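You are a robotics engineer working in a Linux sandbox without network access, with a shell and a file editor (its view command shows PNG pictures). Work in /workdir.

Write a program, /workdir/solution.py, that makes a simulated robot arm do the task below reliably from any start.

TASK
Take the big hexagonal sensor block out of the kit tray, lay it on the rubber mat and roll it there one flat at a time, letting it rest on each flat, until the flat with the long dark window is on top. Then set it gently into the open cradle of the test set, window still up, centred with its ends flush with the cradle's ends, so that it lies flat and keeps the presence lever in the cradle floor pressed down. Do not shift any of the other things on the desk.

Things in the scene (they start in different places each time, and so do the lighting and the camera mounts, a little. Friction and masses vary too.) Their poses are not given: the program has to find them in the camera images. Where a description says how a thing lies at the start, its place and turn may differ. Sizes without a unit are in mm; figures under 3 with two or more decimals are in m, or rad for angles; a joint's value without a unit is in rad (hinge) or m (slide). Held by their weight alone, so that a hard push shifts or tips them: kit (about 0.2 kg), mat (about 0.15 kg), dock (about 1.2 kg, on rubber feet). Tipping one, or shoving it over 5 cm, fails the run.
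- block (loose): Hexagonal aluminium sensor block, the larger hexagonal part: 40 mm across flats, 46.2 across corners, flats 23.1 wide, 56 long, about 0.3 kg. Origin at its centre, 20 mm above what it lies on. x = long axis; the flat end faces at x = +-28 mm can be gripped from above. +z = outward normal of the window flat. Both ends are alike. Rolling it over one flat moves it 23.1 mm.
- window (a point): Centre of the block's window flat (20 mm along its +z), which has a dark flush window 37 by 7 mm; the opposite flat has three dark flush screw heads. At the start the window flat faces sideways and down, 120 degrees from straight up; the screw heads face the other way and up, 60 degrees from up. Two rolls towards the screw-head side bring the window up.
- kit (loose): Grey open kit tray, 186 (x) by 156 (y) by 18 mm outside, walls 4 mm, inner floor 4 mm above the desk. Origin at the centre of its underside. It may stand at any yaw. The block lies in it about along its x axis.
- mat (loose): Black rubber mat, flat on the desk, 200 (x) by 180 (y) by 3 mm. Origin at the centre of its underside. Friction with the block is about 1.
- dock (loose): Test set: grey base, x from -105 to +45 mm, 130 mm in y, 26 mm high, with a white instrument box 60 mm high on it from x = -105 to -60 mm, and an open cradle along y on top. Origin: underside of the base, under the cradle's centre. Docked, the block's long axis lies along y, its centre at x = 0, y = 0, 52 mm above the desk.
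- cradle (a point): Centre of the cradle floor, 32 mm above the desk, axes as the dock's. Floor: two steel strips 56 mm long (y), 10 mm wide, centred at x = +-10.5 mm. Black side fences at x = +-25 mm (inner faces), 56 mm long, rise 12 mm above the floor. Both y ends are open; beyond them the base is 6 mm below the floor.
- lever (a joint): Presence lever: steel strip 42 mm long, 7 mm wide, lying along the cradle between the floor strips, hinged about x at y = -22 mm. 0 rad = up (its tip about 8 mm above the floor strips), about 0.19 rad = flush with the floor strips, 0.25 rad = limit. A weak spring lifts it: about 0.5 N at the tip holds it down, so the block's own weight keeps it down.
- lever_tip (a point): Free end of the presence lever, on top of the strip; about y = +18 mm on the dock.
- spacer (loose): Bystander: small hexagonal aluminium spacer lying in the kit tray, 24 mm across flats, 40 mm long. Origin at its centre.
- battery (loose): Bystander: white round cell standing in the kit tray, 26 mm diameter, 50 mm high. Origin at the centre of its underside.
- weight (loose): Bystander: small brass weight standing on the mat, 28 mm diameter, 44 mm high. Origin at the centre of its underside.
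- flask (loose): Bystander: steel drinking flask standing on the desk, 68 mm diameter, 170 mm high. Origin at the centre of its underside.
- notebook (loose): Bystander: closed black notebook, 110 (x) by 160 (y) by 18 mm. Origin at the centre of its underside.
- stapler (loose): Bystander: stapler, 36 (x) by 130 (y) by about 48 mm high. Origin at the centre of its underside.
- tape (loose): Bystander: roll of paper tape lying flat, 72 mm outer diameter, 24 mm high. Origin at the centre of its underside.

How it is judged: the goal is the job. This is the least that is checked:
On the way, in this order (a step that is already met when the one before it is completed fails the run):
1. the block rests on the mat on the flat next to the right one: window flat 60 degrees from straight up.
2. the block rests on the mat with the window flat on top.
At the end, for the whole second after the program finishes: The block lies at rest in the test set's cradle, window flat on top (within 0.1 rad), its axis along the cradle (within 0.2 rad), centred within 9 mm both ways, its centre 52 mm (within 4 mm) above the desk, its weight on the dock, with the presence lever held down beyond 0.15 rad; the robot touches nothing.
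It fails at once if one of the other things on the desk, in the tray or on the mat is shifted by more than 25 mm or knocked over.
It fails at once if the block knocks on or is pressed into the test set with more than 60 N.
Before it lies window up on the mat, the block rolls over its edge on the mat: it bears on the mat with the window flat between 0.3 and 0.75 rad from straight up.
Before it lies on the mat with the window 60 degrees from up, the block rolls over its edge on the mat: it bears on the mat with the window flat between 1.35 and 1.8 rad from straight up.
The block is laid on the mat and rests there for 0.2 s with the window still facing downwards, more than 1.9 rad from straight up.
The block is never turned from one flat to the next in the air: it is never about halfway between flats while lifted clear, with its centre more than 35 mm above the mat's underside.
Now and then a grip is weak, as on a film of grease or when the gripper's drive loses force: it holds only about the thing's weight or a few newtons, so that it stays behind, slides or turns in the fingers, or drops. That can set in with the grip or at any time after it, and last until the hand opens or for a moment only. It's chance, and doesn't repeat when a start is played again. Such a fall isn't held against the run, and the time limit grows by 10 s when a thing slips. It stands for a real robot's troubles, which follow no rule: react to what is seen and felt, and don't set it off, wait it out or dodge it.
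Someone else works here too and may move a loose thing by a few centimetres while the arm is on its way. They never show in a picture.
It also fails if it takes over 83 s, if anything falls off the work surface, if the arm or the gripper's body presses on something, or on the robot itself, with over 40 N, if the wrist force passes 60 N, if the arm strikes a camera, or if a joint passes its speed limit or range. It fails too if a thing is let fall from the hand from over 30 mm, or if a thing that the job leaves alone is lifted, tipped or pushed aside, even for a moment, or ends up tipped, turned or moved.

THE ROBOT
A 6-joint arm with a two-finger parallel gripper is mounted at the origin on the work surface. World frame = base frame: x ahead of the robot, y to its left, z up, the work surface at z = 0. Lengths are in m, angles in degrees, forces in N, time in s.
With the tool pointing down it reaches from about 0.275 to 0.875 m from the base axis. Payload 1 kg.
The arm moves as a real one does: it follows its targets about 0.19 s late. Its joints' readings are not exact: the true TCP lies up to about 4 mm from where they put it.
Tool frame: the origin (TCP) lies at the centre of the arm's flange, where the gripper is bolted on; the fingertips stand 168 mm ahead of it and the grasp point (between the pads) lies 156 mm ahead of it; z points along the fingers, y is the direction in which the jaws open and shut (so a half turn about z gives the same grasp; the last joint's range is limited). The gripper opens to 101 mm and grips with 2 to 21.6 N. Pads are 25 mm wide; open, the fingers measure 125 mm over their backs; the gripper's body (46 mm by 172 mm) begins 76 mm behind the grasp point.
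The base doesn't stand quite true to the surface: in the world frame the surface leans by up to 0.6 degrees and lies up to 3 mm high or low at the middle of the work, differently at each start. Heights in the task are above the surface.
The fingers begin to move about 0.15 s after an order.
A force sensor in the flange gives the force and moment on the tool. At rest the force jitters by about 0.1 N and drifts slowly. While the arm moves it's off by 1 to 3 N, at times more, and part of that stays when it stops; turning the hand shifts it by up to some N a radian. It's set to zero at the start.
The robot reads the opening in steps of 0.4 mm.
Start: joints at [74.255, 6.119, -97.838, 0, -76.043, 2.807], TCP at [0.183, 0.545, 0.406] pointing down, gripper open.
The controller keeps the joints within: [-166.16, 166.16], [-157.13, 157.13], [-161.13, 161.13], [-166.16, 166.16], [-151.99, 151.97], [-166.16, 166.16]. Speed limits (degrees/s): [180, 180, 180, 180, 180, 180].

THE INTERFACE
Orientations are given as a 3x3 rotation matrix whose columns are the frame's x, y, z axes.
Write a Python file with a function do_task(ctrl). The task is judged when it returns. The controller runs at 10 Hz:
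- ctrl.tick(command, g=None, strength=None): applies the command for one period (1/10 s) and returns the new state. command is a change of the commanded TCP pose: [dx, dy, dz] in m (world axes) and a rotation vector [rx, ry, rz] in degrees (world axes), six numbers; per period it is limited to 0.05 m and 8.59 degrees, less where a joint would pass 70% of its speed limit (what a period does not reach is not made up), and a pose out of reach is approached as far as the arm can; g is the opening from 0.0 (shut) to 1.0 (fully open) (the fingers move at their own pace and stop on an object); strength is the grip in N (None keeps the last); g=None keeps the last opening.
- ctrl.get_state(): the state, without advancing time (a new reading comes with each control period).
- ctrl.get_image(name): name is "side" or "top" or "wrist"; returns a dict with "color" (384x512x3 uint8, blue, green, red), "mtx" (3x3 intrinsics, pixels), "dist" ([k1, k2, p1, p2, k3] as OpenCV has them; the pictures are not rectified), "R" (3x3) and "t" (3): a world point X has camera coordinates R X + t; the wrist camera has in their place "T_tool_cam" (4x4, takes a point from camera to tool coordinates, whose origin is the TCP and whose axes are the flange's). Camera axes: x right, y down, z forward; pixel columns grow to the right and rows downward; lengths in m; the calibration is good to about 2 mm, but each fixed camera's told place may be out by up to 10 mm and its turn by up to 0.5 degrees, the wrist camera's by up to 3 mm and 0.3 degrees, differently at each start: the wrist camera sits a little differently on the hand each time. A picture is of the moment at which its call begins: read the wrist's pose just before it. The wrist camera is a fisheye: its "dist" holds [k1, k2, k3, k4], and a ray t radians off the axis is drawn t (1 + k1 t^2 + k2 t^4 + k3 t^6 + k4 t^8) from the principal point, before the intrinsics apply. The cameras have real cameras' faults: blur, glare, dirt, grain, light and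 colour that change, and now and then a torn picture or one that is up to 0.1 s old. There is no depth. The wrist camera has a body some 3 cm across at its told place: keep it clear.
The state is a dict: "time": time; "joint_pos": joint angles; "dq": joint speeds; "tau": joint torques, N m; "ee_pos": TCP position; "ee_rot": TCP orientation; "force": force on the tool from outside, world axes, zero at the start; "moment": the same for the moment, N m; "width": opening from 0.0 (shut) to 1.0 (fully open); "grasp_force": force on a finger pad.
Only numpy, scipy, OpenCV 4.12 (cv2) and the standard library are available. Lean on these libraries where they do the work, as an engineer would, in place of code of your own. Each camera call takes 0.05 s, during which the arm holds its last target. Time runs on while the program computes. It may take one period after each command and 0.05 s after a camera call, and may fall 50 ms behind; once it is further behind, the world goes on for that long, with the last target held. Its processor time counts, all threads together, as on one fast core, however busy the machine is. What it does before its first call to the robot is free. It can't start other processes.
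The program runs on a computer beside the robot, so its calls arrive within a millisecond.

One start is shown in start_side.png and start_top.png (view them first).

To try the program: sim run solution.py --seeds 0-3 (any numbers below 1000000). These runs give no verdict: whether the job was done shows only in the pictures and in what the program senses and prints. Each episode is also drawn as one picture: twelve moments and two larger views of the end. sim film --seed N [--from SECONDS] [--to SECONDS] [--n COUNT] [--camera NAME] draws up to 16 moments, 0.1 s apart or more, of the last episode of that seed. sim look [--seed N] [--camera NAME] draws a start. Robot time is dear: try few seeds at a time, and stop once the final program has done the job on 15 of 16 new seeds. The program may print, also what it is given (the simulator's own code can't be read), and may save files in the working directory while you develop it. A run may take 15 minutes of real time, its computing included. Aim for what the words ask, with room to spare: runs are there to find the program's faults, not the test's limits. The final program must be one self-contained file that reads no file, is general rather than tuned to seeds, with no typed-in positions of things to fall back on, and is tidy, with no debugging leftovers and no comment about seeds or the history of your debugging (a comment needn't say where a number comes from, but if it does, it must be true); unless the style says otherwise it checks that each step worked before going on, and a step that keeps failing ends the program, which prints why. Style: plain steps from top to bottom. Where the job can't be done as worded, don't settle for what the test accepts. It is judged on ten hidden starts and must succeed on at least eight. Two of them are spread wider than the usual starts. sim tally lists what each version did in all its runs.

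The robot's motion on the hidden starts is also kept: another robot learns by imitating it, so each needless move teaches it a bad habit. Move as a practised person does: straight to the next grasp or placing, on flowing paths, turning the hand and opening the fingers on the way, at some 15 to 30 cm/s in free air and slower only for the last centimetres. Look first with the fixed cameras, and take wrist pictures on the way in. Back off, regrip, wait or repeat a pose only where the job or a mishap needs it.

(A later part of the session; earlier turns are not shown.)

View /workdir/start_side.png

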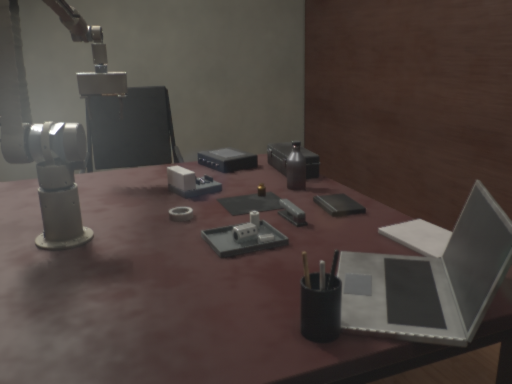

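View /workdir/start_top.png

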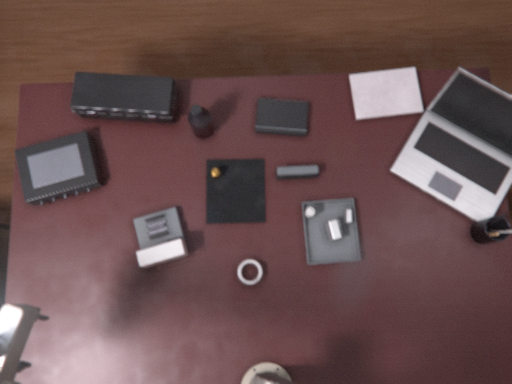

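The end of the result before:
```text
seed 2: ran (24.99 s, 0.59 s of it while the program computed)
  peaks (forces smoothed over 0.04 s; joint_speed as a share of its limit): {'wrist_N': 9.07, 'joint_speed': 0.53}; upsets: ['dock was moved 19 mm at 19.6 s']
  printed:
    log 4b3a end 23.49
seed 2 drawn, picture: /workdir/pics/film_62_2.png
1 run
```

```bash
cd /workdir; python3 dev/show.py 4b3a 0 30
```

View /workdir/pics/a.png

View /workdir/pics/film_62_2.png

```text
== (0.84, 'grip')
== (0.84, 'fly')
0.94 fly [180.4 539.1 231.9  71.5   1.4] F [-0.3 -0.3 -0.2] w 101.1 g 0.0
1.04 fly [183.1 538.8 232.1  72.5   1. ] F [-0.6 -0.3  0.7] w 98.0 g 0.0
1.14 fly [189.9 534.2 229.4  74.8   0.5] F [-0.9  0.1  1.5] w 85.5 g 0.0
1.24 fly [200.1 521.9 220.2  78.6   0.7] F [-0.2  1.  -0.2] w 73.0 g 0.0
1.34 fly [215.3 505.6 212.2  84.1   0.6] F [-0.1 -0.3 -1.3] w 70.3 g 0.0
1.44 fly [233.2 486.8 204.4  90.6   0.5] F [-0.2  0.8 -0.9] w 69.9 g 0.0
       1.49 BLOCK [371.4 385.2  24.  136.4   0. ] m 0.47 False [0. 0. 3. 0. 3. 0.]
1.59 fly [258.4 458.5 192.3  99.7   0.6] F [-0.3  0.5 -0.3] w 69.9 g 0.0
1.69 fly [280.1 444.  184.5 105.    0.2] F [ 0.2  0.4 -0.2] w 69.9 g 0.0
1.79 fly [303.2 426.9 172.8 111.    0.3] F [-0.7  0.3 -0.8] w 69.9 g 0.0
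       1.84 BLOCK [366.7 328.3  24.2 123.9   0. ] m 0.74 False [0. 0. 3. 0. 3. 0.]
1.94 fly [329.5 408.2 158.3 119.5   0.2] F [-0.7  1.2 -0.3] w 69.9 g 0.0
       1.99 BLOCK [373.1 328.   24.2 125.1   0. ] m 0.76 False [-0.2 -0.2  3.  -0.2  2.8  0. ]
2.09 fly [347.5 385.9 146.  125.9   0.2] F [ 0.7  0.5 -0.4] w 69.9 g 0.0
       2.14 BLOCK [366.9 329.5  24.5 124.2   0. ] m 0.78 False [-0.5 -0.6  3.  -0.5  2.5  0. ]
2.24 fly [358.  359.2 135.7 129.1   0.1] F [-0.2  0.9 -0.1] w 69.9 g 0.0
       2.29 BLOCK [367.4 329.3  23.9 124.3   0. ] m 0.82 True [-1.  -1.   3.  -0.9  2.1  0. ]
2.39 fly [362.9 338.2 127.6 128.8   0.1] F [ 0.1 -0.7  0.2] w 69.9 g 0.0
       2.44 BLOCK [367.9 329.2  23.8 124.9   0. ] m 0.82 True [-1.7 -1.5  3.  -1.4  1.6  0. ]
2.54 fly [366.3 331.5 111.6 126.2   0. ] F [0.  0.1 0.1] w 69.9 g 0.0
       2.59 BLOCK [366.7 328.1  22.7 124.5   0. ] m 0.82 True [-2.6 -1.9  3.  -2.2  1.1  0. ]
2.69 fly [366.4 329.3  87.8 124.8   0. ] F [-0.2  0.3  0. ] w 69.9 g 0.0
       2.74 BLOCK [368.3 328.7  23.4 124.9   0. ] m 0.82 True [-3.6 -2.6  3.  -3.1  0.5  0. ]
2.84 fly [366.4 328.9  66.2 124.5   0. ] F [-0.2  0.2 -1.4] w 69.9 g 0.0
       2.89 BLOCK [368.  329.1  22.8 124.6   0. ] m 0.74 True [-4.6 -3.5  3.  -3.6 -0.5  0. ]
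2.99 fly [367.2 328.9  48.7 124.7   0. ] F [ 0.7  0.  -0. ] w 69.9 g 0.0
       3.04 BLOCK [367.5 329.2  21.3 125.3   0. ] m 0.81 True [-5.6 -4.1  3.  -4.  -1.3  0. ]
3.14 fly [367.8 328.9  35.4 124.7   0. ] F [ 0.3  0.3 -0.2] w 69.9 g 0.0
       3.19 BLOCK [367.8 329.4  22.2 125.3   0. ] m 0.71 True [-6.6 -5.   3.  -4.7 -2.2  0. ]
3.29 fly [368.1 329.1  27.  124.8   0. ] F [ 0.6  0.4 -0.2] w 69.9 g 0.0
       3.34 BLOCK [368.5 329.   22.8 125.9   0. ] m 0.66 True [-7.6 -6.   3.  -5.7 -3.1  0. ]
3.44 grip [368.2 329.2  23.9 125.1   0. ] F [0.6 0.6 0.3] w 69.9 g 0.0
3.54 grip [368.2 329.4  23.4 125.1  -0. ] F [0.4 0.3 0.3] w 69.9 g 0.0
3.64 grip [368.2 329.4  23.1 125.2  -0. ] F [0.4 0.6 0.7] w 66.9 g 0.0
3.74 grip [367.9 329.   23.  125.2   0. ] F [ 0.1 -0.3 -0.9] w 56.2 g 20.0
== (3.74, 'set_down')
== (3.74, 'fly')
3.84 fly [368.  329.   23.  125.2   0. ] F [-0.   0.6  1.1] w 56.2 g 20.0
3.94 fly [366.1 327.6  23.6 125.2   0. ] F [ 1.1  1.7 -3.5] w 56.2 g 20.0
4.04 fly [364.  325.5  30.9 125.2   0.1] F [ 0.8 -0.1 -4.7] w 56.2 g 20.0
4.14 fly [365.7 327.3  48.1 125.2   0. ] F [-0.7  0.4 -3.5] w 56.2 g 20.0
4.24 fly [367.1 328.9  68.6 125.2  -0. ] F [ 0.2  0.9 -3.1] w 56.2 g 20.0
4.34 fly [368.1 326.6  87.3 124.4  -0.1] F [ 0.2  1.8 -2.6] w 56.2 g 20.0
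4.44 fly [371.6 318.6 102.3 122.2  -0.1] F [-0.2  1.9 -2.6] w 56.2 g 20.0
4.54 fly [378.2 304.7 112.4 118.3  -0.1] F [-0.5  1.3 -2.2] w 56.2 g 20.0
4.64 fly [386.4 283.8 117.5 112.9  -0.1] F [ 0.3  0.8 -1.8] w 56.2 g 20.0
4.74 fly [395.3 258.9 119.2 106.2  -0.1] F [ 0.3  0.5 -2.7] w 56.2 g 20.0
4.84 fly [405.2 233.2 120.2  99.1  -0.1] F [ 0.5  1.9 -3. ] w 56.2 g 20.0
4.94 fly [415.1 207.3 120.7  91.7  -0.1] F [ 0.5 -0.2 -3.1] w 56.2 g 20.0
5.04 fly [425.  181.2 120.8  84.3  -0.1] F [-1.6 -0.1 -3.3] w 56.2 g 20.0
5.14 fly [435.  155.1 120.9  76.9  -0.1] F [-0.4 -0.6 -2.9] w 56.2 g 20.0
5.24 fly [444.  128.7 120.6  69.4  -0. ] F [-0.5  0.3 -3.5] w 56.2 g 20.0
       5.29 held [0.  0.  0.8] 3.8 m 0.88 [0. 0. 0.]
       5.29 MAT [ 523.2 -106.8   -1.5   -3.     0. ] m 0.40 False 
5.39 fly [457.3  92.6 120.3  59.6   0.1] F [-0.6  0.1 -3.4] w 56.2 g 20.0
5.49 fly [467.   68.  120.2  53.5  -0. ] F [-1.   0.4 -3.1] w 56.2 g 20.0
5.59 fly [478.2  39.1 120.4  46.5   0. ] F [-1.3  1.  -3. ] w 56.2 g 20.0
       5.64 held [-0.1 -0.1  0. ] 1.7 m 0.88 [0. 0. 0.]
       5.64 MAT [ 522.8 -108.    -1.6   -2.9    0. ] m 0.83 False 
5.74 fly [492.1   1.4 120.1  36.8   0.1] F [ 0.4 -1.5 -2.8] w 56.2 g 20.0
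       5.79 held [-0.2 -0.2 -0. ] 1.7 m 0.91 [0. 0. 0.]
       5.79 MAT [ 522.5 -108.2   -2.1   -3.1    0. ] m 0.83 True 
5.89 fly [503.1 -37.4 119.8  28.6   0.1] F [ 0.5 -4.1 -2.8] w 56.2 g 20.0
       5.94 held [-0.2 -0.1 -0.4] 1.3 m 0.89 [0. 0. 0.]
       5.94 MAT [ 522.5 -107.9   -2.5   -3.1    0. ] m 0.77 True 
6.04 fly [511.6 -72.1 119.5  20.8   0.1] F [-0.6 -2.4 -3. ] w 56.2 g 20.0
       6.09 held [-0.2 -0.2 -0.4] 1.1 m 0.90 [0. 0. 0.]
       6.09 MAT [ 522.5 -107.7   -2.6   -3.3    0. ] m 0.77 True 
6.19 fly [518.  -99.1 119.1  13.    0.1] F [-1.  -3.1 -2.6] w 56.2 g 20.0
       6.24 held [-0.2 -0.2 -0.8] 0.7 m 0.88 [0. 0. 0.]
       6.24 MAT [ 525.  -123.3   -2.7   -6.9    0. ] m 0.83 False 
6.34 fly [ 522.1 -115.5  112.3    5.4    0. ] F [-1.  -1.4 -3.3] w 56.2 g 20.0
       6.39 held [-0.1 -0.2 -0.2] 1.2 m 0.82 [0. 0. 0.]
       6.39 MAT [ 522.  -106.7   -2.2   -3.1    0. ] m 0.82 False 
6.49 fly [ 522.9 -120.7  101.9   -0.4    0.1] F [-1.3 -1.4 -3. ] w 56.2 g 20.0
       6.54 held [-0.  -0.1  1.6] 2.9 m 0.79 [0. 0. 0.]
       6.54 MAT [ 522.1 -106.5   -2.    -3.     0. ] m 0.78 True 
6.64 fly [ 525.  -122.2   90.    -3.2   -0.1] F [-1.5 -0.7 -2.6] w 56.2 g 20.0
       6.69 held [ 0.  -0.1  2.1] 3.3 m 0.81 [0. 0. 0.]
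       6.69 MAT [ 521.6 -106.1   -5.7   -3.6    0. ] m 0.78 True 
6.79 fly [ 524.6 -122.1   70.4   -3.7    0. ] F [-0.3 -0.4 -3.6] w 56.2 g 20.0
       6.84 held [ 0.  -0.1  2.1] 3.3 m 0.83 [0. 0. 0.]
       6.84 MAT [ 522.  -106.2   -1.9   -2.9    0. ] m 0.78 True 
6.94 fly [ 523.9 -122.    52.    -3.7    0.1] F [-0.8 -0.5 -3.1] w 56.2 g 20.0
       6.99 held [ 0.  -0.1  2.1] 3.3 m 0.86 [0. 0. 0.]
       6.99 MAT [ 522.2 -105.8   -2.2   -3.1   -0. ] m 0.79 True 
7.09 fly [ 524.5 -121.8   38.8   -3.7    0. ] F [-1.  -1.2 -3.4] w 56.2 g 20.0
       7.14 held [ 0.  -0.2  2.2] 3.4 m 0.90 [0. 0. 0.]
       7.14 MAT [ 522.3 -106.    -1.9   -3.    -0. ] m 0.82 True 
7.24 set_down [ 524.4 -121.4   30.    -3.7    0. ] F [-1.4 -1.2 -3.2] w 56.2 g 20.0
7.34 set_down [ 524.1 -121.3   27.6   -3.6    0. ] F [-2.5 -0.5 -3.5] w 56.2 g 20.0
7.44 set_down [ 524.8 -121.4   26.7   -3.6   -0.1] F [-1.5 -0.7 -2.6] w 56.2 g 20.0
7.54 set_down [ 524.9 -121.4   25.5   -3.6   -0.1] F [-1.6 -0.9 -3.2] w 56.2 g 20.0
7.64 set_down [ 524.5 -121.3   24.2   -3.6   -0. ] F [-1.4 -0.9 -2.9] w 56.2 g 20.0
7.74 set_down [ 524.4 -121.3   23.    -3.6   -0. ] F [-1.6 -1.1 -3.2] w 56.2 g 20.0
7.84 set_down [ 524.4 -121.3   22.    -3.6   -0. ] F [-2.1 -1.2 -3.5] w 56.2 g 20.0
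7.94 set_down [ 524.3 -121.3   20.9   -3.6   -0. ] F [-1.3 -1.4 -3. ] w 56.2 g 20.0
8.04 set_down [ 524.3 -121.2   19.9   -3.6   -0. ] F [-1.1 -0.8 -2.7] w 56.2 g 20.0
8.14 set_down [ 524.4 -121.2   19.2   -3.6    0. ] F [-2.  -0.5 -1.8] w 56.2 g 20.0
8.24 set_down [ 524.6 -121.3   19.1   -3.6    0. ] F [-2.7 -0.6  0.8] w 56.2 g 20.0
8.34 set_down [ 524.6 -121.3   19.1   -3.6    0. ] F [-3.8 -0.5  3.5] w 56.2 g 20.0
== (8.34, 'release')
8.44 release [ 526.9 -121.8   18.5   -3.7   -0.4] F [ 0.9 -2.  -0.9] w 59.3 g 0.0
8.54 release [ 524.9 -121.4   18.8   -3.7   -0.1] F [-2.3 -0.9 -0.1] w 68.0 g 0.0
== (8.54, 'roll')
== (8.54, 'grip')
== (8.54, 'fly')
       8.59 BLOCK [ 524.9 -122.4   20.2   -3.7    0. ] m 0.85 False [-8.6 -6.8  3.  -6.7 -4.   0. ]
8.69 fly [ 524.1 -121.2   19.    -3.7    0.1] F [-1.5 -1.7 -0.6] w 69.9 g 0.0
       8.74 BLOCK [ 525.2 -122.3   20.6   -4.     0. ] m 0.86 True [-9.6 -7.8  3.  -7.7 -4.9  0. ]
8.84 fly [ 523.8 -121.7   19.4   -3.7    2.4] F [-1.3 -1.3  0.5] w 69.9 g 0.0
       8.89 BLOCK [ 525.2 -122.4   20.9   -3.8    0. ] m 0.87 True [-10.6  -8.8   3.   -8.7  -5.8   0. ]
8.99 fly [ 525.1 -122.2   19.7   -3.8    6.5] F [-1.8 -1.1  0.5] w 69.9 g 0.0
       9.04 BLOCK [ 524.7 -122.6   21.4   -3.6    0. ] m 0.86 True [-11.6  -9.8   3.   -9.7  -6.6   0. ]
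9.14 fly [ 525.6 -122.2   19.2   -3.8   11.4] F [-0.7 -2.4 -0.9] w 69.9 g 0.0
       9.19 BLOCK [ 525.  -122.4   21.5   -3.9    0. ] m 0.90 True [-12.6 -10.8   3.  -10.7  -7.5   0. ]
9.29 fly [ 525.9 -122.2   18.8   -3.8   16.5] F [-0.6 -1.4 -0.6] w 69.9 g 0.0
       9.34 BLOCK [ 525.1 -122.3   21.7   -4.     0. ] m 0.92 True [-13.6 -11.8   3.  -11.6  -8.4   0. ]
9.44 fly [ 525.9 -122.2   18.6   -3.8   21.6] F [-0.1 -1.4 -0.4] w 69.9 g 0.0
       9.49 BLOCK [ 524.4 -122.4   21.7   -3.1    0. ] m 0.70 True [-14.6 -12.8   2.9 -12.6  -9.4  -0.1]
9.59 fly [ 526.2 -122.3   17.9   -3.8   26.4] F [-0.6 -1.3 -0.5] w 69.9 g 0.0
       9.64 BLOCK [ 524.6 -122.3   22.2   -3.4    0. ] m 0.70 True [-15.6 -13.8   2.5 -13.4 -10.4  -0.4]
9.74 grip [ 525.4 -122.1   17.8   -3.8   29.3] F [-0.1 -1.1 -0.8] w 69.9 g 0.0
9.84 grip [ 524.7 -122.1   19.1   -3.9   30. ] F [-1.2 -1.2 -0.5] w 69.9 g 0.0
9.94 grip [ 525.1 -122.2   20.9   -3.9   30.2] F [-1.4 -1.6 -0.7] w 66.9 g 0.0
10.04 grip [ 525.3 -121.8   21.5   -3.9   30.2] F [-1.   0.1 -0. ] w 56.2 g 20.0
10.14 roll [ 525.3 -121.8   21.5   -3.8   30.3] F [-0.7 -0.4 -1. ] w 56.2 g 20.0
10.24 roll [ 525.2 -121.8   21.5   -3.8   29.9] F [-1.1 -1.1 -0.3] w 56.2 g 20.0
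10.34 roll [ 524.9 -121.8   21.6   -3.8   29. ] F [-1.2 -0.5  0.4] w 56.2 g 20.0
10.44 roll [ 524.4 -121.7   21.8   -3.8   27.4] F [-0.4 -0.7  0. ] w 56.2 g 20.0
10.54 roll [ 523.5 -121.7   22.1   -3.8   25. ] F [-1.  -0.7 -0.5] w 56.2 g 20.0
10.64 roll [ 522.4 -121.6   22.5   -3.8   21.8] F [-0.3 -0.5 -1.4] w 56.2 g 20.0
10.74 roll [ 521.  -121.5   22.8   -3.8   18. ] F [-0.5 -0.8 -2.4] w 56.2 g 20.0
10.84 roll [ 518.9 -121.5   23.2   -3.8   13.8] F [-1.1 -1.9 -3. ] w 56.2 g 20.0
10.94 roll [ 516.  -121.2   23.4   -3.8    9.2] F [-1.  -1.4 -3. ] w 56.2 g 20.0
11.04 roll [ 513.5 -120.9   23.5   -3.8    4.3] F [-1.  -0.6 -3. ] w 56.2 g 20.0
11.14 roll [ 510.9 -120.6   23.5   -3.8   -0.8] F [-1.5 -0.7 -3.6] w 56.2 g 20.0
11.24 roll [ 508.4 -120.2   23.2   -3.8   -5.8] F [-1.6 -1.1 -2.5] w 56.2 g 20.0
11.34 roll [ 505.9 -119.6   22.5   -3.7  -10.7] F [-1.5 -1.1 -3.5] w 56.2 g 20.0
11.44 roll [ 503.7 -119.1   21.7   -3.7  -15.2] F [-1.6 -1.6 -3.1] w 56.2 g 20.0
11.54 roll [ 502.  -118.7   21.    -3.7  -19.3] F [-1.5 -1.5 -2.7] w 56.2 g 20.0
11.64 roll [ 500.7 -118.3   20.4   -3.7  -22.8] F [-1.4 -0.8 -3.1] w 56.2 g 20.0
11.74 roll [ 499.7 -118.1   19.8   -3.7  -25.6] F [-1.1 -0.5 -2.1] w 56.2 g 20.0
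11.84 roll [ 498.9 -118.    19.4   -3.8  -27.6] F [-0.7 -0.6 -2.5] w 56.2 g 20.0
11.94 roll [ 498.5 -118.    19.2   -3.8  -28.7] F [-1.3 -0.6 -1.6] w 56.2 g 20.0
== (11.94, 'release')
12.04 release [ 499.3 -118.6   19.1   -3.7  -29.5] F [-1.8 -0.6 -1. ] w 56.2 g 20.0
12.14 release [ 501.3 -120.3   20.    -3.8  -30. ] F [-2.2 -0.5 -1.3] w 59.3 g 0.0
12.24 release [ 503.4 -121.1   21.3   -3.8  -30.3] F [-0.9 -1.3 -0.3] w 68.4 g 0.0
== (12.24, 'roll')
== (12.24, 'grip')
== (12.24, 'fly')
       12.29 BLOCK [ 499.2 -120.4   18.6   -3.     0. ] m 0.75 False [0. 2. 0. 0. 0. 0.]
12.39 fly [ 501.3 -120.5   18.7   -3.9  -29.9] F [-1.1 -1.4  0.1] w 69.9 g 0.0
       12.44 BLOCK [ 499.  -120.6   18.9   -2.7    0. ] m 0.73 True [-1.   2.  -0.8 -1.  -0.5 -1. ]
12.54 fly [ 498.8 -120.2   17.7   -3.4  -27.5] F [-1.9 -1.3 -0.4] w 69.9 g 0.0
       12.59 BLOCK [ 498.8 -120.5   18.7   -3.1   -0. ] m 0.72 True [-2.   1.9 -1.8 -2.  -1.  -2. ]
12.69 fly [ 499.2 -120.1   18.3   -3.   -23.4] F [-1.6 -1.9  0.6] w 69.9 g 0.0
       12.74 BLOCK [ 498.8 -120.8   18.3   -2.6    0. ] m 0.68 True [-3.   1.7 -2.8 -2.9 -1.5 -2.9]
12.84 fly [ 499.2 -120.3   18.1   -3.   -18.5] F [-1.5 -0.8  0.4] w 69.9 g 0.0
       12.89 BLOCK [ 499.1 -121.1   18.    -2.8    0. ] m 0.63 True [-3.9  1.7 -3.4 -3.9 -1.9 -3.6]
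12.99 fly [ 499.2 -120.7   17.9   -2.9  -13.4] F [-1.3 -1.3  0.4] w 69.9 g 0.0
       13.04 BLOCK [ 498.7 -121.4   18.4   -2.3    0. ] m 0.80 True [-4.9  1.8 -3.8 -4.7 -2.2 -4. ]
13.14 fly [ 499.2 -121.1   17.3   -2.9   -8.3] F [-1.6 -1.3  0.4] w 69.9 g 0.0
       13.19 BLOCK [ 498.4 -121.    19.    -2.8    0. ] m 0.86 True [-5.9  2.1 -3.9 -5.5 -2.6 -4. ]
13.29 fly [ 499.3 -121.4   16.8   -2.8   -3.1] F [-0.8 -0.5  0.2] w 69.9 g 0.0
       13.34 BLOCK [ 497.7 -121.3   20.1   -3.     0. ] m 0.88 True [-6.9  3.  -3.9 -6.3 -2.6 -4. ]
13.44 fly [ 499.4 -121.6   16.3   -2.8    2. ] F [-1.3 -1.1 -0.4] w 69.9 g 0.0
       13.49 BLOCK [ 497.8 -121.    20.5   -4.     0. ] m 0.85 True [-7.9  4.  -3.9 -7.1 -2.8 -4. ]
13.59 fly [ 499.4 -121.8   16.1   -2.9    7.1] F [-1.7 -2.  -1. ] w 69.9 g 0.0
       13.64 BLOCK [ 498.1 -121.1   21.3   -2.9    0. ] m 0.88 True [-8.9  5.  -3.9 -8.1 -2.1 -4. ]
13.74 fly [ 499.1 -121.7   16.3   -3.    12.3] F [-0.9 -1.8 -1.3] w 69.9 g 0.0
       13.79 BLOCK [ 497.7 -121.1   21.4   -3.6    0. ] m 0.91 True [-9.9  6.  -3.9 -9.1 -1.3 -4. ]
13.89 fly [ 499.1 -121.6   16.3   -3.1   17.4] F [-1.  -1.  -0.3] w 69.9 g 0.0
       13.94 BLOCK [ 499.5 -121.3   20.9   -4.1    0. ] m 0.92 True [-10.9   7.   -3.9 -10.1  -0.3  -4. ]
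14.04 fly [ 499.2 -121.6   16.2   -3.4   22.5] F [-0.8 -0.7 -0.8] w 69.9 g 0.0
       14.09 BLOCK [ 497.8 -121.    21.7   -3.4    0. ] m 0.66 True [-11.9   8.   -4.  -11.1   0.7  -4.1]
14.19 fly [ 499.7 -121.6   15.6   -3.5   27. ] F [-0.7 -1.1  0.1] w 69.9 g 0.0
       14.24 BLOCK [ 500.7 -121.4   21.    -3.6    0. ] m 0.64 True [-12.8   9.   -4.5 -11.8   1.7  -4.6]
14.34 fly [ 498.3 -121.4   15.9   -3.6   29.6] F [-0.7 -0.3 -1.2] w 69.9 g 0.0
       14.39 BLOCK [ 498.5 -121.    22.5   -3.5    0. ] m 0.69 True [-13.6  10.   -5.3 -12.7   2.7  -5.4]
14.49 grip [ 499.  -121.3   19.    -3.6   30. ] F [-0.6 -1.1  0.1] w 69.9 g 0.0
14.59 grip [ 499.4 -121.3   19.9   -3.6   30. ] F [-1.  -0.5 -0.1] w 69.9 g 0.0
14.69 grip [ 499.2 -121.1   20.4   -3.6   30.1] F [-0.7 -0.8 -0.5] w 66.9 g 0.0
14.79 grip [ 499.4 -120.6   20.9   -3.6   30. ] F [-1.5 -0.6 -0.8] w 56.2 g 20.0
14.89 roll [ 499.4 -120.6   20.9   -3.5   30. ] F [-1.4 -0.2 -1.1] w 56.2 g 20.0
14.99 roll [ 499.4 -120.6   20.9   -3.5   29.8] F [-1.8 -0.6 -0.8] w 56.2 g 20.0
15.09 roll [ 499.1 -120.6   21.    -3.5   29. ] F [-2.7  0.2 -0.2] w 56.2 g 20.0
15.19 roll [ 498.6 -120.6   21.3   -3.5   27.4] F [-1.9 -0.2 -0.3] w 56.2 g 20.0
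15.29 roll [ 497.7 -120.5   21.6   -3.5   25. ] F [-1.5 -0.4 -0.4] w 56.2 g 20.0
15.39 roll [ 496.6 -120.5   22.    -3.5   21.8] F [-1.1 -0.7 -0.4] w 56.2 g 20.0
15.49 roll [ 495.3 -120.4   22.4   -3.5   18. ] F [-1.2 -0.1 -0.9] w 56.2 g 20.0
15.59 roll [ 493.6 -120.3   22.8   -3.5   13.7] F [-0.8 -0.8 -2.5] w 56.2 g 20.0
15.69 roll [ 490.9 -120.3   23.2   -3.5    9.1] F [-1.1 -1.  -2.5] w 56.2 g 20.0
15.79 roll [ 488.4 -119.9   23.3   -3.5    4.2] F [-1.7 -0.5 -2.4] w 56.2 g 20.0
15.89 roll [ 485.9 -119.6   23.3   -3.5   -0.9] F [-0.8 -0.7 -2.5] w 56.2 g 20.0
15.99 roll [ 483.3 -119.1   22.9   -3.4   -5.9] F [-1.4 -1.7 -2.2] w 56.2 g 20.0
16.09 roll [ 481.2 -118.7   22.5   -3.4  -10.8] F [-1.3 -0.2 -2.3] w 56.2 g 20.0
16.19 roll [ 479.4 -118.4   22.    -3.4  -15.4] F [-0.4 -0.9 -2.3] w 56.2 g 20.0
16.29 roll [ 477.9 -118.    21.4   -3.4  -19.5] F [-0.8 -1.4 -2.4] w 56.2 g 20.0
16.39 roll [ 476.7 -117.7   20.8   -3.4  -23. ] F [-1.3 -2.3 -2.2] w 56.2 g 20.0
16.49 roll [ 475.8 -117.5   20.3   -3.4  -25.8] F [-0.9 -2.  -1.8] w 56.2 g 20.0
16.59 roll [ 475.1 -117.4   20.    -3.4  -27.8] F [-1.2 -0.7 -1.3] w 56.2 g 20.0
16.69 roll [ 474.8 -117.3   19.8   -3.5  -29. ] F [-1.4 -0.7 -1.2] w 56.2 g 20.0
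== (16.69, 'release')
16.79 release [ 474.7 -117.3   19.6   -3.4  -29.5] F [-6.2  0.5  5.1] w 56.2 g 20.0
16.89 release [ 476.4 -119.    19.7   -3.4  -30.1] F [-1.7 -1.5 -0.4] w 59.3 g 0.0
16.99 release [ 477.4 -119.5   20.    -3.4  -30.2] F [-1.1 -0.7 -0.2] w 68.0 g 0.0
== (16.99, 'grip')
== (16.99, 'fly')
       17.04 BLOCK [ 472.6 -118.6   18.2   -4.2   -0. ] m 0.74 False [2. 0. 0. 0. 0. 0.]
17.14 fly [ 475.7 -119.6   17.7   -3.7  -29.9] F [-1.6 -0.7 -0.6] w 69.9 g 0.0
       17.19 BLOCK [ 472.6 -118.6   19.    -4.6    0. ] m 0.75 True [ 3.  -0.9 -1.   1.  -0.7 -1. ]
17.29 fly [ 472.  -118.5   16.7   -4.   -27.5] F [-1.6 -1.1 -0.4] w 69.9 g 0.0
       17.34 BLOCK [ 472.6 -118.7   18.8   -3.9    0. ] m 0.75 True [ 4.  -1.9 -2.   2.  -1.5 -2. ]
17.44 fly [ 472.1 -118.    17.7   -4.2  -23.4] F [-1.7 -1.5 -1.3] w 69.9 g 0.0
       17.49 BLOCK [ 472.6 -118.9   18.5   -3.7    0. ] m 0.68 True [ 5.  -2.9 -3.   3.  -2.3 -3. ]
17.59 fly [ 472.2 -118.3   17.9   -4.2  -18.4] F [-0.6 -1.4 -0.1] w 69.9 g 0.0
       17.64 BLOCK [ 472.2 -119.    18.2   -3.4    0. ] m 0.67 True [ 6.  -3.9 -3.7  4.  -3.1 -3.7]
17.74 fly [ 472.3 -118.7   17.9   -4.1  -13.3] F [-1.4 -1.7 -0.3] w 69.9 g 0.0
       17.79 BLOCK [ 473.4 -119.8   18.    -3.9    0. ] m 0.73 True [ 7.  -4.9 -4.   5.  -3.9 -4. ]
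17.89 fly [ 472.4 -119.1   17.4   -3.9   -8.2] F [-1.6 -1.1 -0.6] w 69.9 g 0.0
       17.94 BLOCK [ 471.7 -119.2   18.9   -3.7    0. ] m 0.88 True [ 8.  -5.9 -4.1  6.  -4.6 -4.1]
18.04 fly [ 473.  -119.5   16.8   -3.8   -3.5] F [-1.4 -2.   0.1] w 69.9 g 0.0
       18.09 BLOCK [ 472.2 -119.5   19.    -3.7    0. ] m 0.88 True [ 9.  -6.9 -4.1  6.7 -5.3 -4.1]
18.19 grip [ 472.6 -119.6   16.5   -3.8   -0.7] F [-0.5 -1.   0.3] w 69.9 g 0.0
18.29 grip [ 471.9 -119.3   16.9   -3.8    0. ] F [-1.1 -0.5  0.3] w 69.9 g 0.0
18.39 grip [ 471.9 -119.2   17.6   -3.8    0.3] F [-1.5 -0.2 -0.1] w 66.9 g 0.0
18.49 grip [ 471.9 -118.7   18.    -3.8    0.4] F [-1.8 -0.   1.9] w 56.2 g 20.0
== (18.49, 'set_down')
== (18.49, 'fly')
       18.54 held [-0.2 -0.2  3.7] 3.5 m 0.93 [0. 0. 0.]
       18.54 DOCK [ 381.1 -328.    -0.1  332.7    0. ] m 0.32 False 
18.64 fly [ 471.9 -118.7   18.1   -3.8    0.4] F [-0.3 -0.2 -2.8] w 56.2 g 20.0
18.74 fly [ 467.  -118.    22.4   -3.8    1. ] F [-2.4  0.4 -4.7] w 56.2 g 20.0
18.84 fly [ 470.  -118.6   37.5   -3.7    0.4] F [-0.  -0.9 -4.3] w 56.2 g 20.0
       18.89 held [-0.2 -0.2  3.7] 3.4 m 0.90 [0. 0. 0.]
       18.89 DOCK [ 378.4 -335.8    1.4  333.3   -0. ] m 0.41 False 
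18.99 fly [ 473.5 -119.1   65.7   -3.7   -0.2] F [ 0.  -0.4 -3.2] w 56.2 g 20.0
19.09 fly [ 470.1 -118.4   82.6   -3.7    0.3] F [-2.9 -0.9 -4.7] w 56.2 g 20.0
19.19 fly [ 472.2 -121.8  102.4   -4.6   -0.2] F [-0.2 -0.5 -2. ] w 56.2 g 20.0
       19.24 held [-0.2 -0.1  3.3] 3.2 m 0.84 [0. 0. 0.]
       19.24 DOCK [ 378.9 -329.5   -1.4  334.1   -0. ] m 0.75 False 
19.34 fly [ 467.2 -134.2  116.8   -7.8   -0.2] F [-1.  -0.4 -2.5] w 56.2 g 20.0
19.44 fly [ 458.9 -152.1  118.7  -12.1    0. ] F [-1.   0.2 -3.9] w 56.2 g 20.0
19.54 fly [ 448.8 -177.5  120.2  -16.9   -0.1] F [-0.9  0.6 -3.5] w 56.2 g 20.0
       19.59 held [-0.2 -0.1  3.5] 3.3 m 0.81 [0. 0. 0.]
       19.59 DOCK [ 378.2 -330.2   -2.7  334.1   -0. ] m 0.79 True 
19.69 fly [ 432.1 -212.5  120.   -22.1    0.1] F [-2.  -2.  -3.3] w 56.2 g 20.0
       19.74 held [-0.2 -0.   3.3] 3.2 m 0.72 [0. 0. 0.]
       19.74 DOCK [ 394.9 -339.4   -2.7  334.1   -0. ] m 0.89 False 
19.84 fly [ 414.8 -248.7  119.6  -24.8    0.1] F [-3.2 -4.  -2.8] w 56.2 g 20.0
       19.89 held [-0.2 -0.2  3.5] 3.4 m 0.83 [0. 0. 0.]
       19.89 DOCK [ 395.5 -338.6   -2.1  334.2   -0. ] m 0.90 True 
19.99 fly [ 399.7 -281.5  119.5  -25.7    0.2] F [-3.4 -4.2 -3.3] w 56.2 g 20.0
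       20.04 held [-0.2 -0.2  3.7] 3.4 m 0.84 [0. 0. 0.]
       20.04 DOCK [ 390.4 -348.7   -2.7  333.8   -0. ] m 0.94 False 
20.14 fly [ 394.9 -309.4  119.2  -26.     0.1] F [-1.7 -2.7 -3.1] w 56.2 g 20.0
       20.19 held [-0.2 -0.1  3.7] 3.6 m 0.86 [0. 0. 0.]
       20.19 DOCK [ 395.4 -339.2   -3.5  333.5   -0. ] m 0.92 False 
20.29 fly [ 394.8 -329.7  119.3  -26.    -0. ] F [-2.2 -3.1 -2.9] w 56.2 g 20.0
       20.34 held [-0.2 -0.2  3.5] 3.4 m 0.92 [0. 0. 0.]
       20.34 DOCK [ 394.9 -345.3   -4.7  333.8   -0. ] m 0.91 False 
20.44 fly [ 395.5 -336.5  111.4  -26.1    0. ] F [-0.8 -1.  -2.8] w 56.2 g 20.0
       20.49 held [-0.4 -0.2  2.7] 3.0 m 0.88 [0. 0. 0.]
       20.49 DOCK [ 395.2 -339.    -4.   334.    -0. ] m 0.93 False 
20.59 fly [ 394.  -340.9  108.8  -26.2    0.2] F [-1.7 -1.3 -3.7] w 56.2 g 20.0
       20.64 held [-0.3 -0.2  3.3] 3.4 m 0.90 [0. 0. 0.]
       20.64 DOCK [ 395.3 -339.3   -4.6  333.9   -0. ] m 0.94 True 
20.74 fly [ 395.4 -340.8  116.2  -26.2   -0. ] F [-2.7 -0.3 -2.2] w 56.2 g 20.0
       20.79 held [-0.3 -0.2  3.2] 3.4 m 0.90 [0. 0. 0.]
       20.79 DOCK [ 395.4 -338.2   -1.5  334.3   -0. ] m 0.96 True 
20.89 fly [ 396.6 -340.7  114.2  -26.2   -0.2] F [-2.3 -0.6 -2.1] w 56.2 g 20.0
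       20.94 held [-0.3 -0.2  2.8] 3.0 m 0.89 [0. 0. 0.]
       20.94 DOCK [ 395.1 -339.1   -4.9  333.8   -0. ] m 0.97 True 
21.04 fly [ 396.  -339.8   96.9  -26.1   -0.1] F [-1.9  0.3 -2.5] w 56.2 g 20.0
       21.09 held [-0.2 -0.2  3.8] 3.7 m 0.86 [0. 0. 0.]
       21.09 DOCK [ 395.2 -339.2   -4.8  333.9   -0. ] m 0.96 True 
21.19 fly [ 394.7 -338.6   77.8  -26.1    0.1] F [-2.3 -1.  -3.5] w 56.2 g 20.0
       21.24 held [-0.1 -0.1  1.1] 0.9 m 0.72 [0. 0. 0.]
       21.24 DOCK [ 395.3 -339.5   -5.1  334.2   -0. ] m 0.73 True 
21.34 fly [ 395.4 -339.2   65.   -26.1    0. ] F [-1.5 -1.1 -3.1] w 56.2 g 20.0
       21.39 held [-0.1 -0.1  1.4] 1.2 m 0.75 [0. 0. 0.]
       21.39 DOCK [ 395.9 -339.9  -11.1  334.2   -0. ] m 0.66 True 
21.49 set_down [ 395.2 -339.    56.1  -26.1    0. ] F [-1.4 -1.5 -3.3] w 56.2 g 20.0
21.59 set_down [ 395.1 -338.9   53.8  -26.1    0. ] F [-2. -1. -3.] w 56.2 g 20.0
21.69 set_down [ 395.6 -339.5   53.   -26.1   -0.1] F [-1.9 -0.9 -2.2] w 56.2 g 20.0
21.79 set_down [ 395.8 -339.4   51.9  -26.1   -0.1] F [-1.8 -0.7 -2.3] w 56.2 g 20.0
21.89 set_down [ 395.5 -339.3   50.6  -26.1   -0.1] F [-1.2 -1.4 -2.2] w 56.2 g 20.0
21.99 set_down [ 395.4 -339.2   49.5  -26.1   -0. ] F [-1.3 -1.5 -2.5] w 56.2 g 20.0
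22.09 set_down [ 395.4 -339.1   48.3  -26.1   -0. ] F [-1.  -1.6 -2.7] w 56.2 g 20.0
22.19 set_down [ 395.3 -339.1   47.2  -26.1   -0. ] F [-2.  -0.5 -2.4] w 56.2 g 20.0
22.29 set_down [ 395.3 -339.1   46.2  -26.1   -0. ] F [-1.5  0.  -0.9] w 56.2 g 20.0
22.39 set_down [ 395.7 -339.5   46.2  -26.1   -0.1] F [-1.7 -0.5  0.4] w 56.2 g 20.0
22.49 set_down [ 396.2 -339.9   46.1  -26.1   -0.1] F [-2.6 -0.7  1.8] w 56.2 g 20.0
== (22.49, 'release')
22.59 release [ 396.5 -340.2   45.8  -26.1   -0.2] F [-1.7 -1.8 -0.4] w 59.3 g 0.0
22.69 release [ 395.4 -339.3   45.7  -26.1   -0. ] F [-1.9 -1.1 -0.5] w 68.4 g 0.0
== (22.69, 'fly')
       22.74 BLOCK [ 395.  -339.7   46.7  -28.     0. ] m 0.81 False [10.  -7.9 -4.1  7.7 -6.1 -4.1]
22.84 fly [ 395.1 -339.1   46.3  -26.1    0. ] F [-1.5 -1.2 -0.6] w 69.9 g 0.0
       22.89 BLOCK [ 395.9 -339.7   47.7  -28.9    0. ] m 0.72 True [11.  -8.9 -4.1  8.5 -7.1 -4.1]
22.99 fly [ 393.8 -337.8   56.2  -26.1    0.2] F [-2.2 -1.1 -1.5] w 69.9 g 0.0
       23.04 BLOCK [ 396.3 -340.7   47.   -27.2    0. ] m 0.63 True [12.  -9.9 -4.1  9.5 -7.9 -4.1]
23.14 fly [ 395.5 -339.    82.8  -26.1   -0.1] F [-1.5 -1.2  1.4] w 69.9 g 0.0
       23.19 BLOCK [ 393.9 -340.6   47.7  -26.3    0. ] m 0.51 True [ 13.  -10.8  -4.1  10.5  -8.6  -4.1]
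23.29 fly [ 395.9 -339.2  105.9  -26.1   -0.2] F [-2.4 -0.5  0.8] w 69.9 g 0.0
       23.34 BLOCK [ 395.7 -340.4   47.1  -26.6    0. ] m 0.85 True [ 14.  -11.8  -4.1  11.5  -9.6  -4.1]
23.44 fly [ 395.5 -339.   115.4  -26.1   -0.1] F [-2.1 -1.2  0.4] w 69.9 g 0.0
       23.49 BLOCK [ 394.8 -339.1   47.3  -26.4    0. ] m 0.84 True [ 15.  -12.8  -4.1  12.5 -10.6  -4.1]
```

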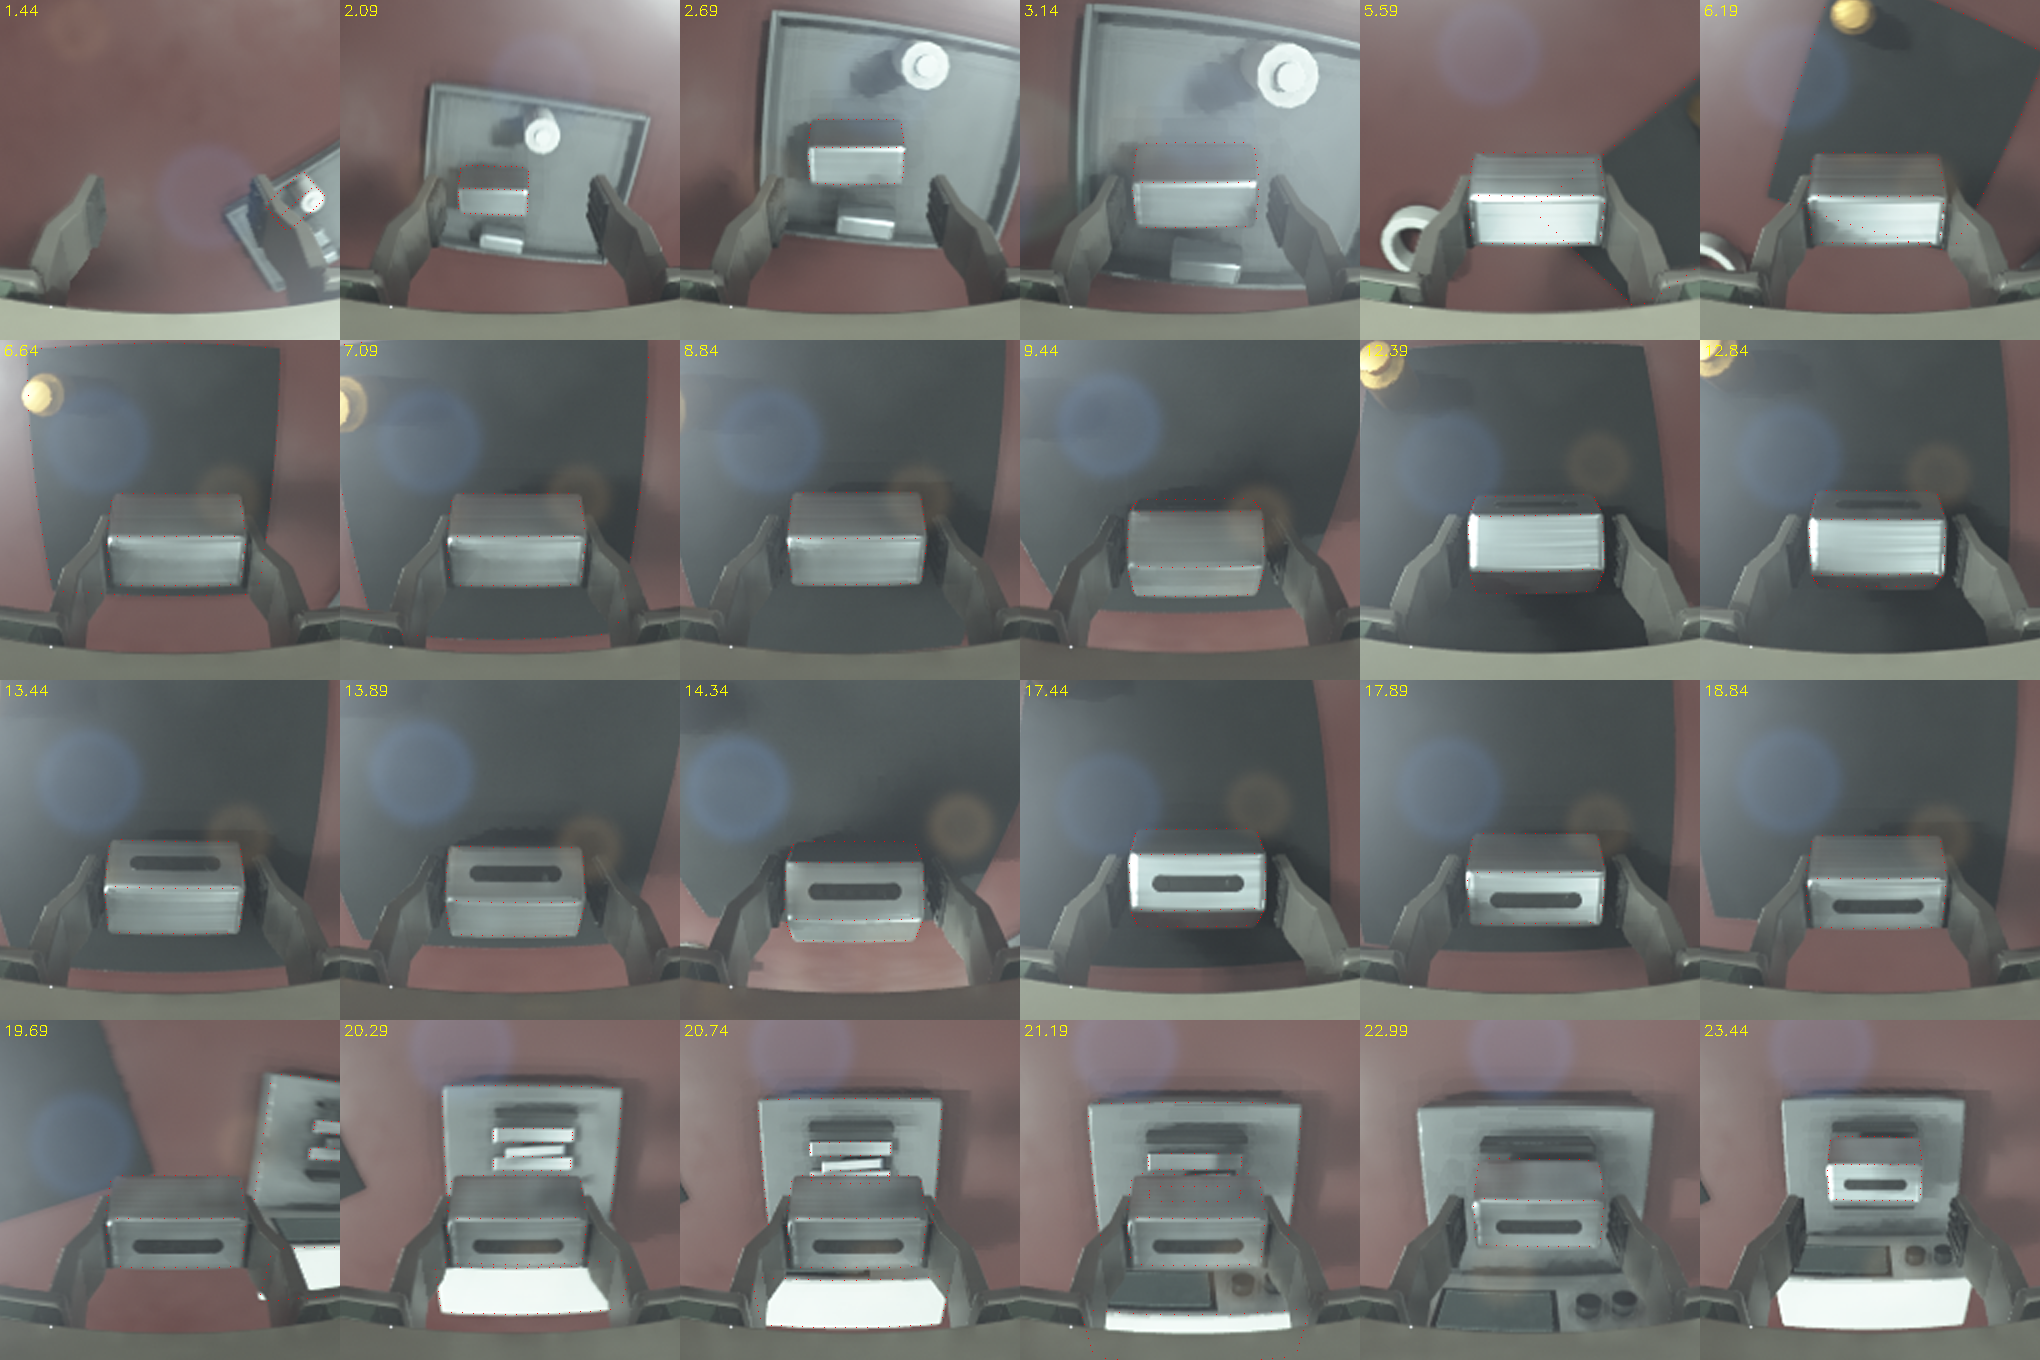

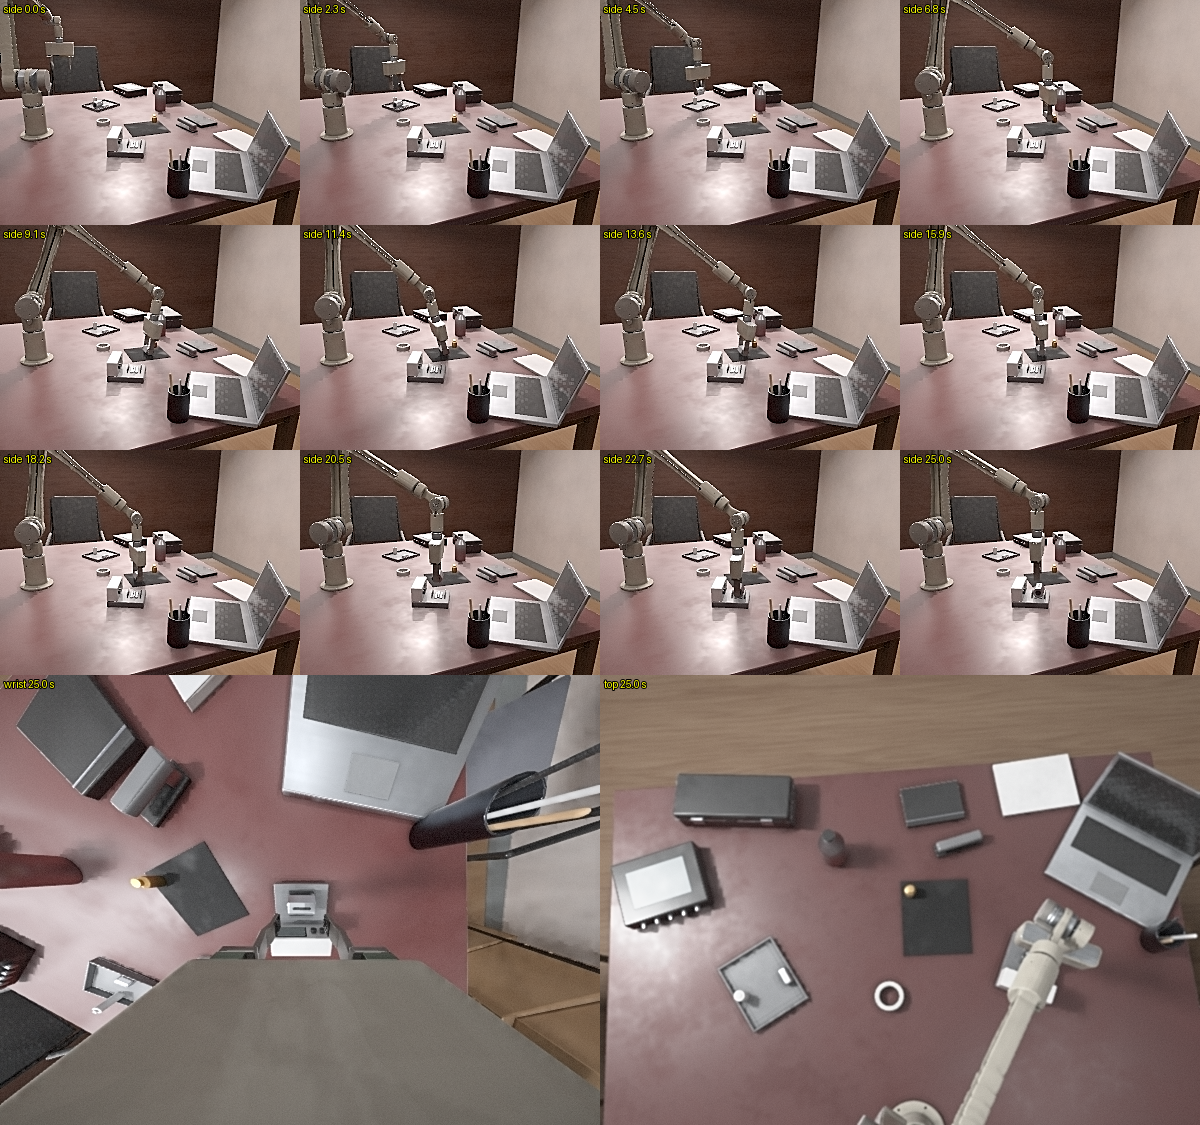

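```bash
cd /workdir; cat > dev/dyn.py <<'E'
import sys,pickle,numpy as np
from scipy.spatial.transform import Rotation as Ro
from scipy.optimize import least_squares
np.set_printoptions(precision=3,suppress=True,linewidth=200)
def fk(q):
    q=np.radians(q)*[1,1,-1,1,-1,1]; Rs=[Ro.from_euler('z',q[0])]
    for a,k in zip('yyzyz',range(1,6)): Rs.append(Rs[-1]*Ro.from_euler(a,q[k]))
    return np.array([0,0,.2654])+Rs[1].apply([0,.0064,.4095])+Rs[2].apply([0,.0064,.5468])+Rs[4].apply([0,-.0409,.1343]), Rs[5]*Ro.from_euler('z',np.pi)
q=np.array([74.255,6.119,-97.838,0,-76.043,2.807]); p,R=fk(q); print(p)
ev=pickle.load(open('data/run_%s.pkl'%sys.argv[1],'rb'))
T=[];QC=[];QM=[];PH=[]
for e in ev:
    if e[0]!='tick': continue
    p=p+e[2][:3]; R=Ro.from_rotvec(e[2][3:],degrees=True)*R
    q=least_squares(lambda q:np.r_[fk(q)[0]-p,(fk(q)[1]*R.inv()).as_rotvec()],q,xtol=1e-12,gtol=1e-14).x
    T.append(e[1]['time']);QC.append(q);QM.append(e[1]['joint_pos']);PH.append(e[4])
T=np.array(T);QC=np.array(QC);QM=np.array(QM)
pickle.dump((T,QC,QM),open('data/dyn.pkl','wb'))
tt=np.arange(T[0],T[-1],.005)
from scipy.signal import lfilter
kt=np.c_[T-.1,T-1e-6].ravel()
for j in range(6):
    kq=np.c_[np.r_[QC[0,j],QC[:-1,j]],QC[:,j]].ravel()
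    def sim(x):
        u=np.interp(tt-x[0],kt,kq); a=np.exp(-.005/abs(x[1])); y=lfilter([1-a],[1,-a],u-u[0])+u[0]
        return (np.interp(T,tt,y)-QM[:,j])[8:]
    r=least_squares(sim,[.1,.08],loss='soft_l1',f_scale=.05); print(j,r.x,r.x.sum(),r.fun.std())
for i in range(len(T)):
    if 9.9<T[i]<12.5: print(T[i].round(2),QC[i]-QC[i-1],QM[i]-QC[i-2])
E
python3 dev/dyn.py 4b3a
```

```text
[0.183 0.545 0.406]
0 [0.099 0.086] 0.18521724516265517 0.04363434954907608
1 [0.107 0.071] 0.1780646614996978 0.12451011548385535
2 [0.09  0.092] 0.18236294982006526 0.0937445374682178
3 [0.077 0.112] 0.18912600069735905 0.05457852748961792
4 [0.06  0.131] 0.19101677363302286 0.12705126385595417
5 [0.077 0.108] 0.18453560829689344 0.041176079811280325
9.94 [0. 0. 0. 0. 0. 0.] [ 0.002 -0.009 -0.093  0.025  0.26  -0.001]
10.04 [0. 0. 0. 0. 0. 0.] [ 0.008 -0.006 -0.02   0.09   0.146 -0.01 ]
10.14 [-0.024 -0.578 -0.676  0.046  0.934 -0.022] [ 0.018 -0.    -0.015  0.071  0.138 -0.025]
10.24 [-0.046 -1.03  -1.123  0.073  1.444 -0.045] [ 0.028 -0.238 -0.277  0.053  0.477 -0.018]
10.34 [-0.082 -1.684 -1.833  0.121  2.356 -0.086] [ 0.043 -0.373 -0.377  0.017  0.54   0.001]
10.44 [-0.116 -2.275 -2.489  0.174  3.209 -0.133] [ 0.027 -0.6   -0.619  0.035  0.853 -0.008]
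10.54 [-0.155 -2.77  -3.062  0.232  3.983 -0.197] [ 0.024 -0.73  -0.765  0.041  1.053 -0.016]
10.64 [-0.197 -3.16  -3.546  0.3    4.66  -0.28 ] [ 0.01  -0.807 -0.863  0.058  1.202 -0.032]
10.74 [-0.24  -3.415 -3.906  0.387  5.217 -0.386] [-0.001 -0.853 -0.932  0.075  1.316 -0.05 ]
10.84 [-0.286 -3.528 -4.136  0.5    5.64  -0.527] [-0.013 -0.862 -0.971  0.07   1.331 -0.079]
10.94 [-0.335 -3.492 -4.221  0.653  5.911 -0.715] [-0.034 -0.851 -1.004  0.098  1.22  -0.124]
11.04 [-0.372 -3.307 -4.153  0.864  6.016 -0.954] [-0.042 -0.824 -0.976  0.144  1.085 -0.184]
11.14 [-0.399 -2.987 -3.936  1.149  5.943 -1.265] [-0.047 -0.772 -0.907  0.201  0.916 -0.257]
11.24 [-0.417 -2.557 -3.581  1.532  5.684 -1.673] [-0.046 -0.697 -0.811  0.284  0.703 -0.352]
11.34 [-0.423 -2.065 -3.102  2.023  5.21  -2.185] [-0.044 -0.604 -0.699  0.395  0.45  -0.478]
11.44 [-0.411 -1.544 -2.534  2.592  4.539 -2.767] [-0.039 -0.513 -0.567  0.531  0.173 -0.617]
11.54 [-0.386 -1.066 -1.916  3.107  3.663 -3.29 ] [-0.029 -0.433 -0.409  0.664 -0.122 -0.758]
11.64 [-0.335 -0.66  -1.299  3.251  2.645 -3.424] [-0.021 -0.378 -0.258  0.725 -0.438 -0.82 ]
11.74 [-0.239 -0.337 -0.734  2.611  1.58  -2.743] [ 0.004 -0.347 -0.128  0.584 -0.742 -0.653]
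11.84 [-0.088 -0.09  -0.237  1.033  0.534 -1.083] [ 0.053 -0.335 -0.029  0.118 -1.008 -0.133]
11.94 [ 0.001  0.028 -0.002  0.032  0.029 -0.033] [ 0.116 -0.339  0.042 -0.555 -1.216  0.584]
12.04 [0. 0. 0. 0. 0. 0.] [ 0.121 -0.305  0.006 -0.625 -0.859  0.623]
12.14 [0. 0. 0. 0. 0. 0.] [ 0.034 -0.283  0.021 -0.301 -0.309  0.241]
12.24 [0. 0. 0. 0. 0. 0.] [ 0.017 -0.248  0.129 -0.156 -0.051  0.105]
12.39 [ 0.19   0.516  1.525 -4.446 -4.032  3.819] [ 0.011 -0.058  0.072 -0.254 -0.222  0.251]
```

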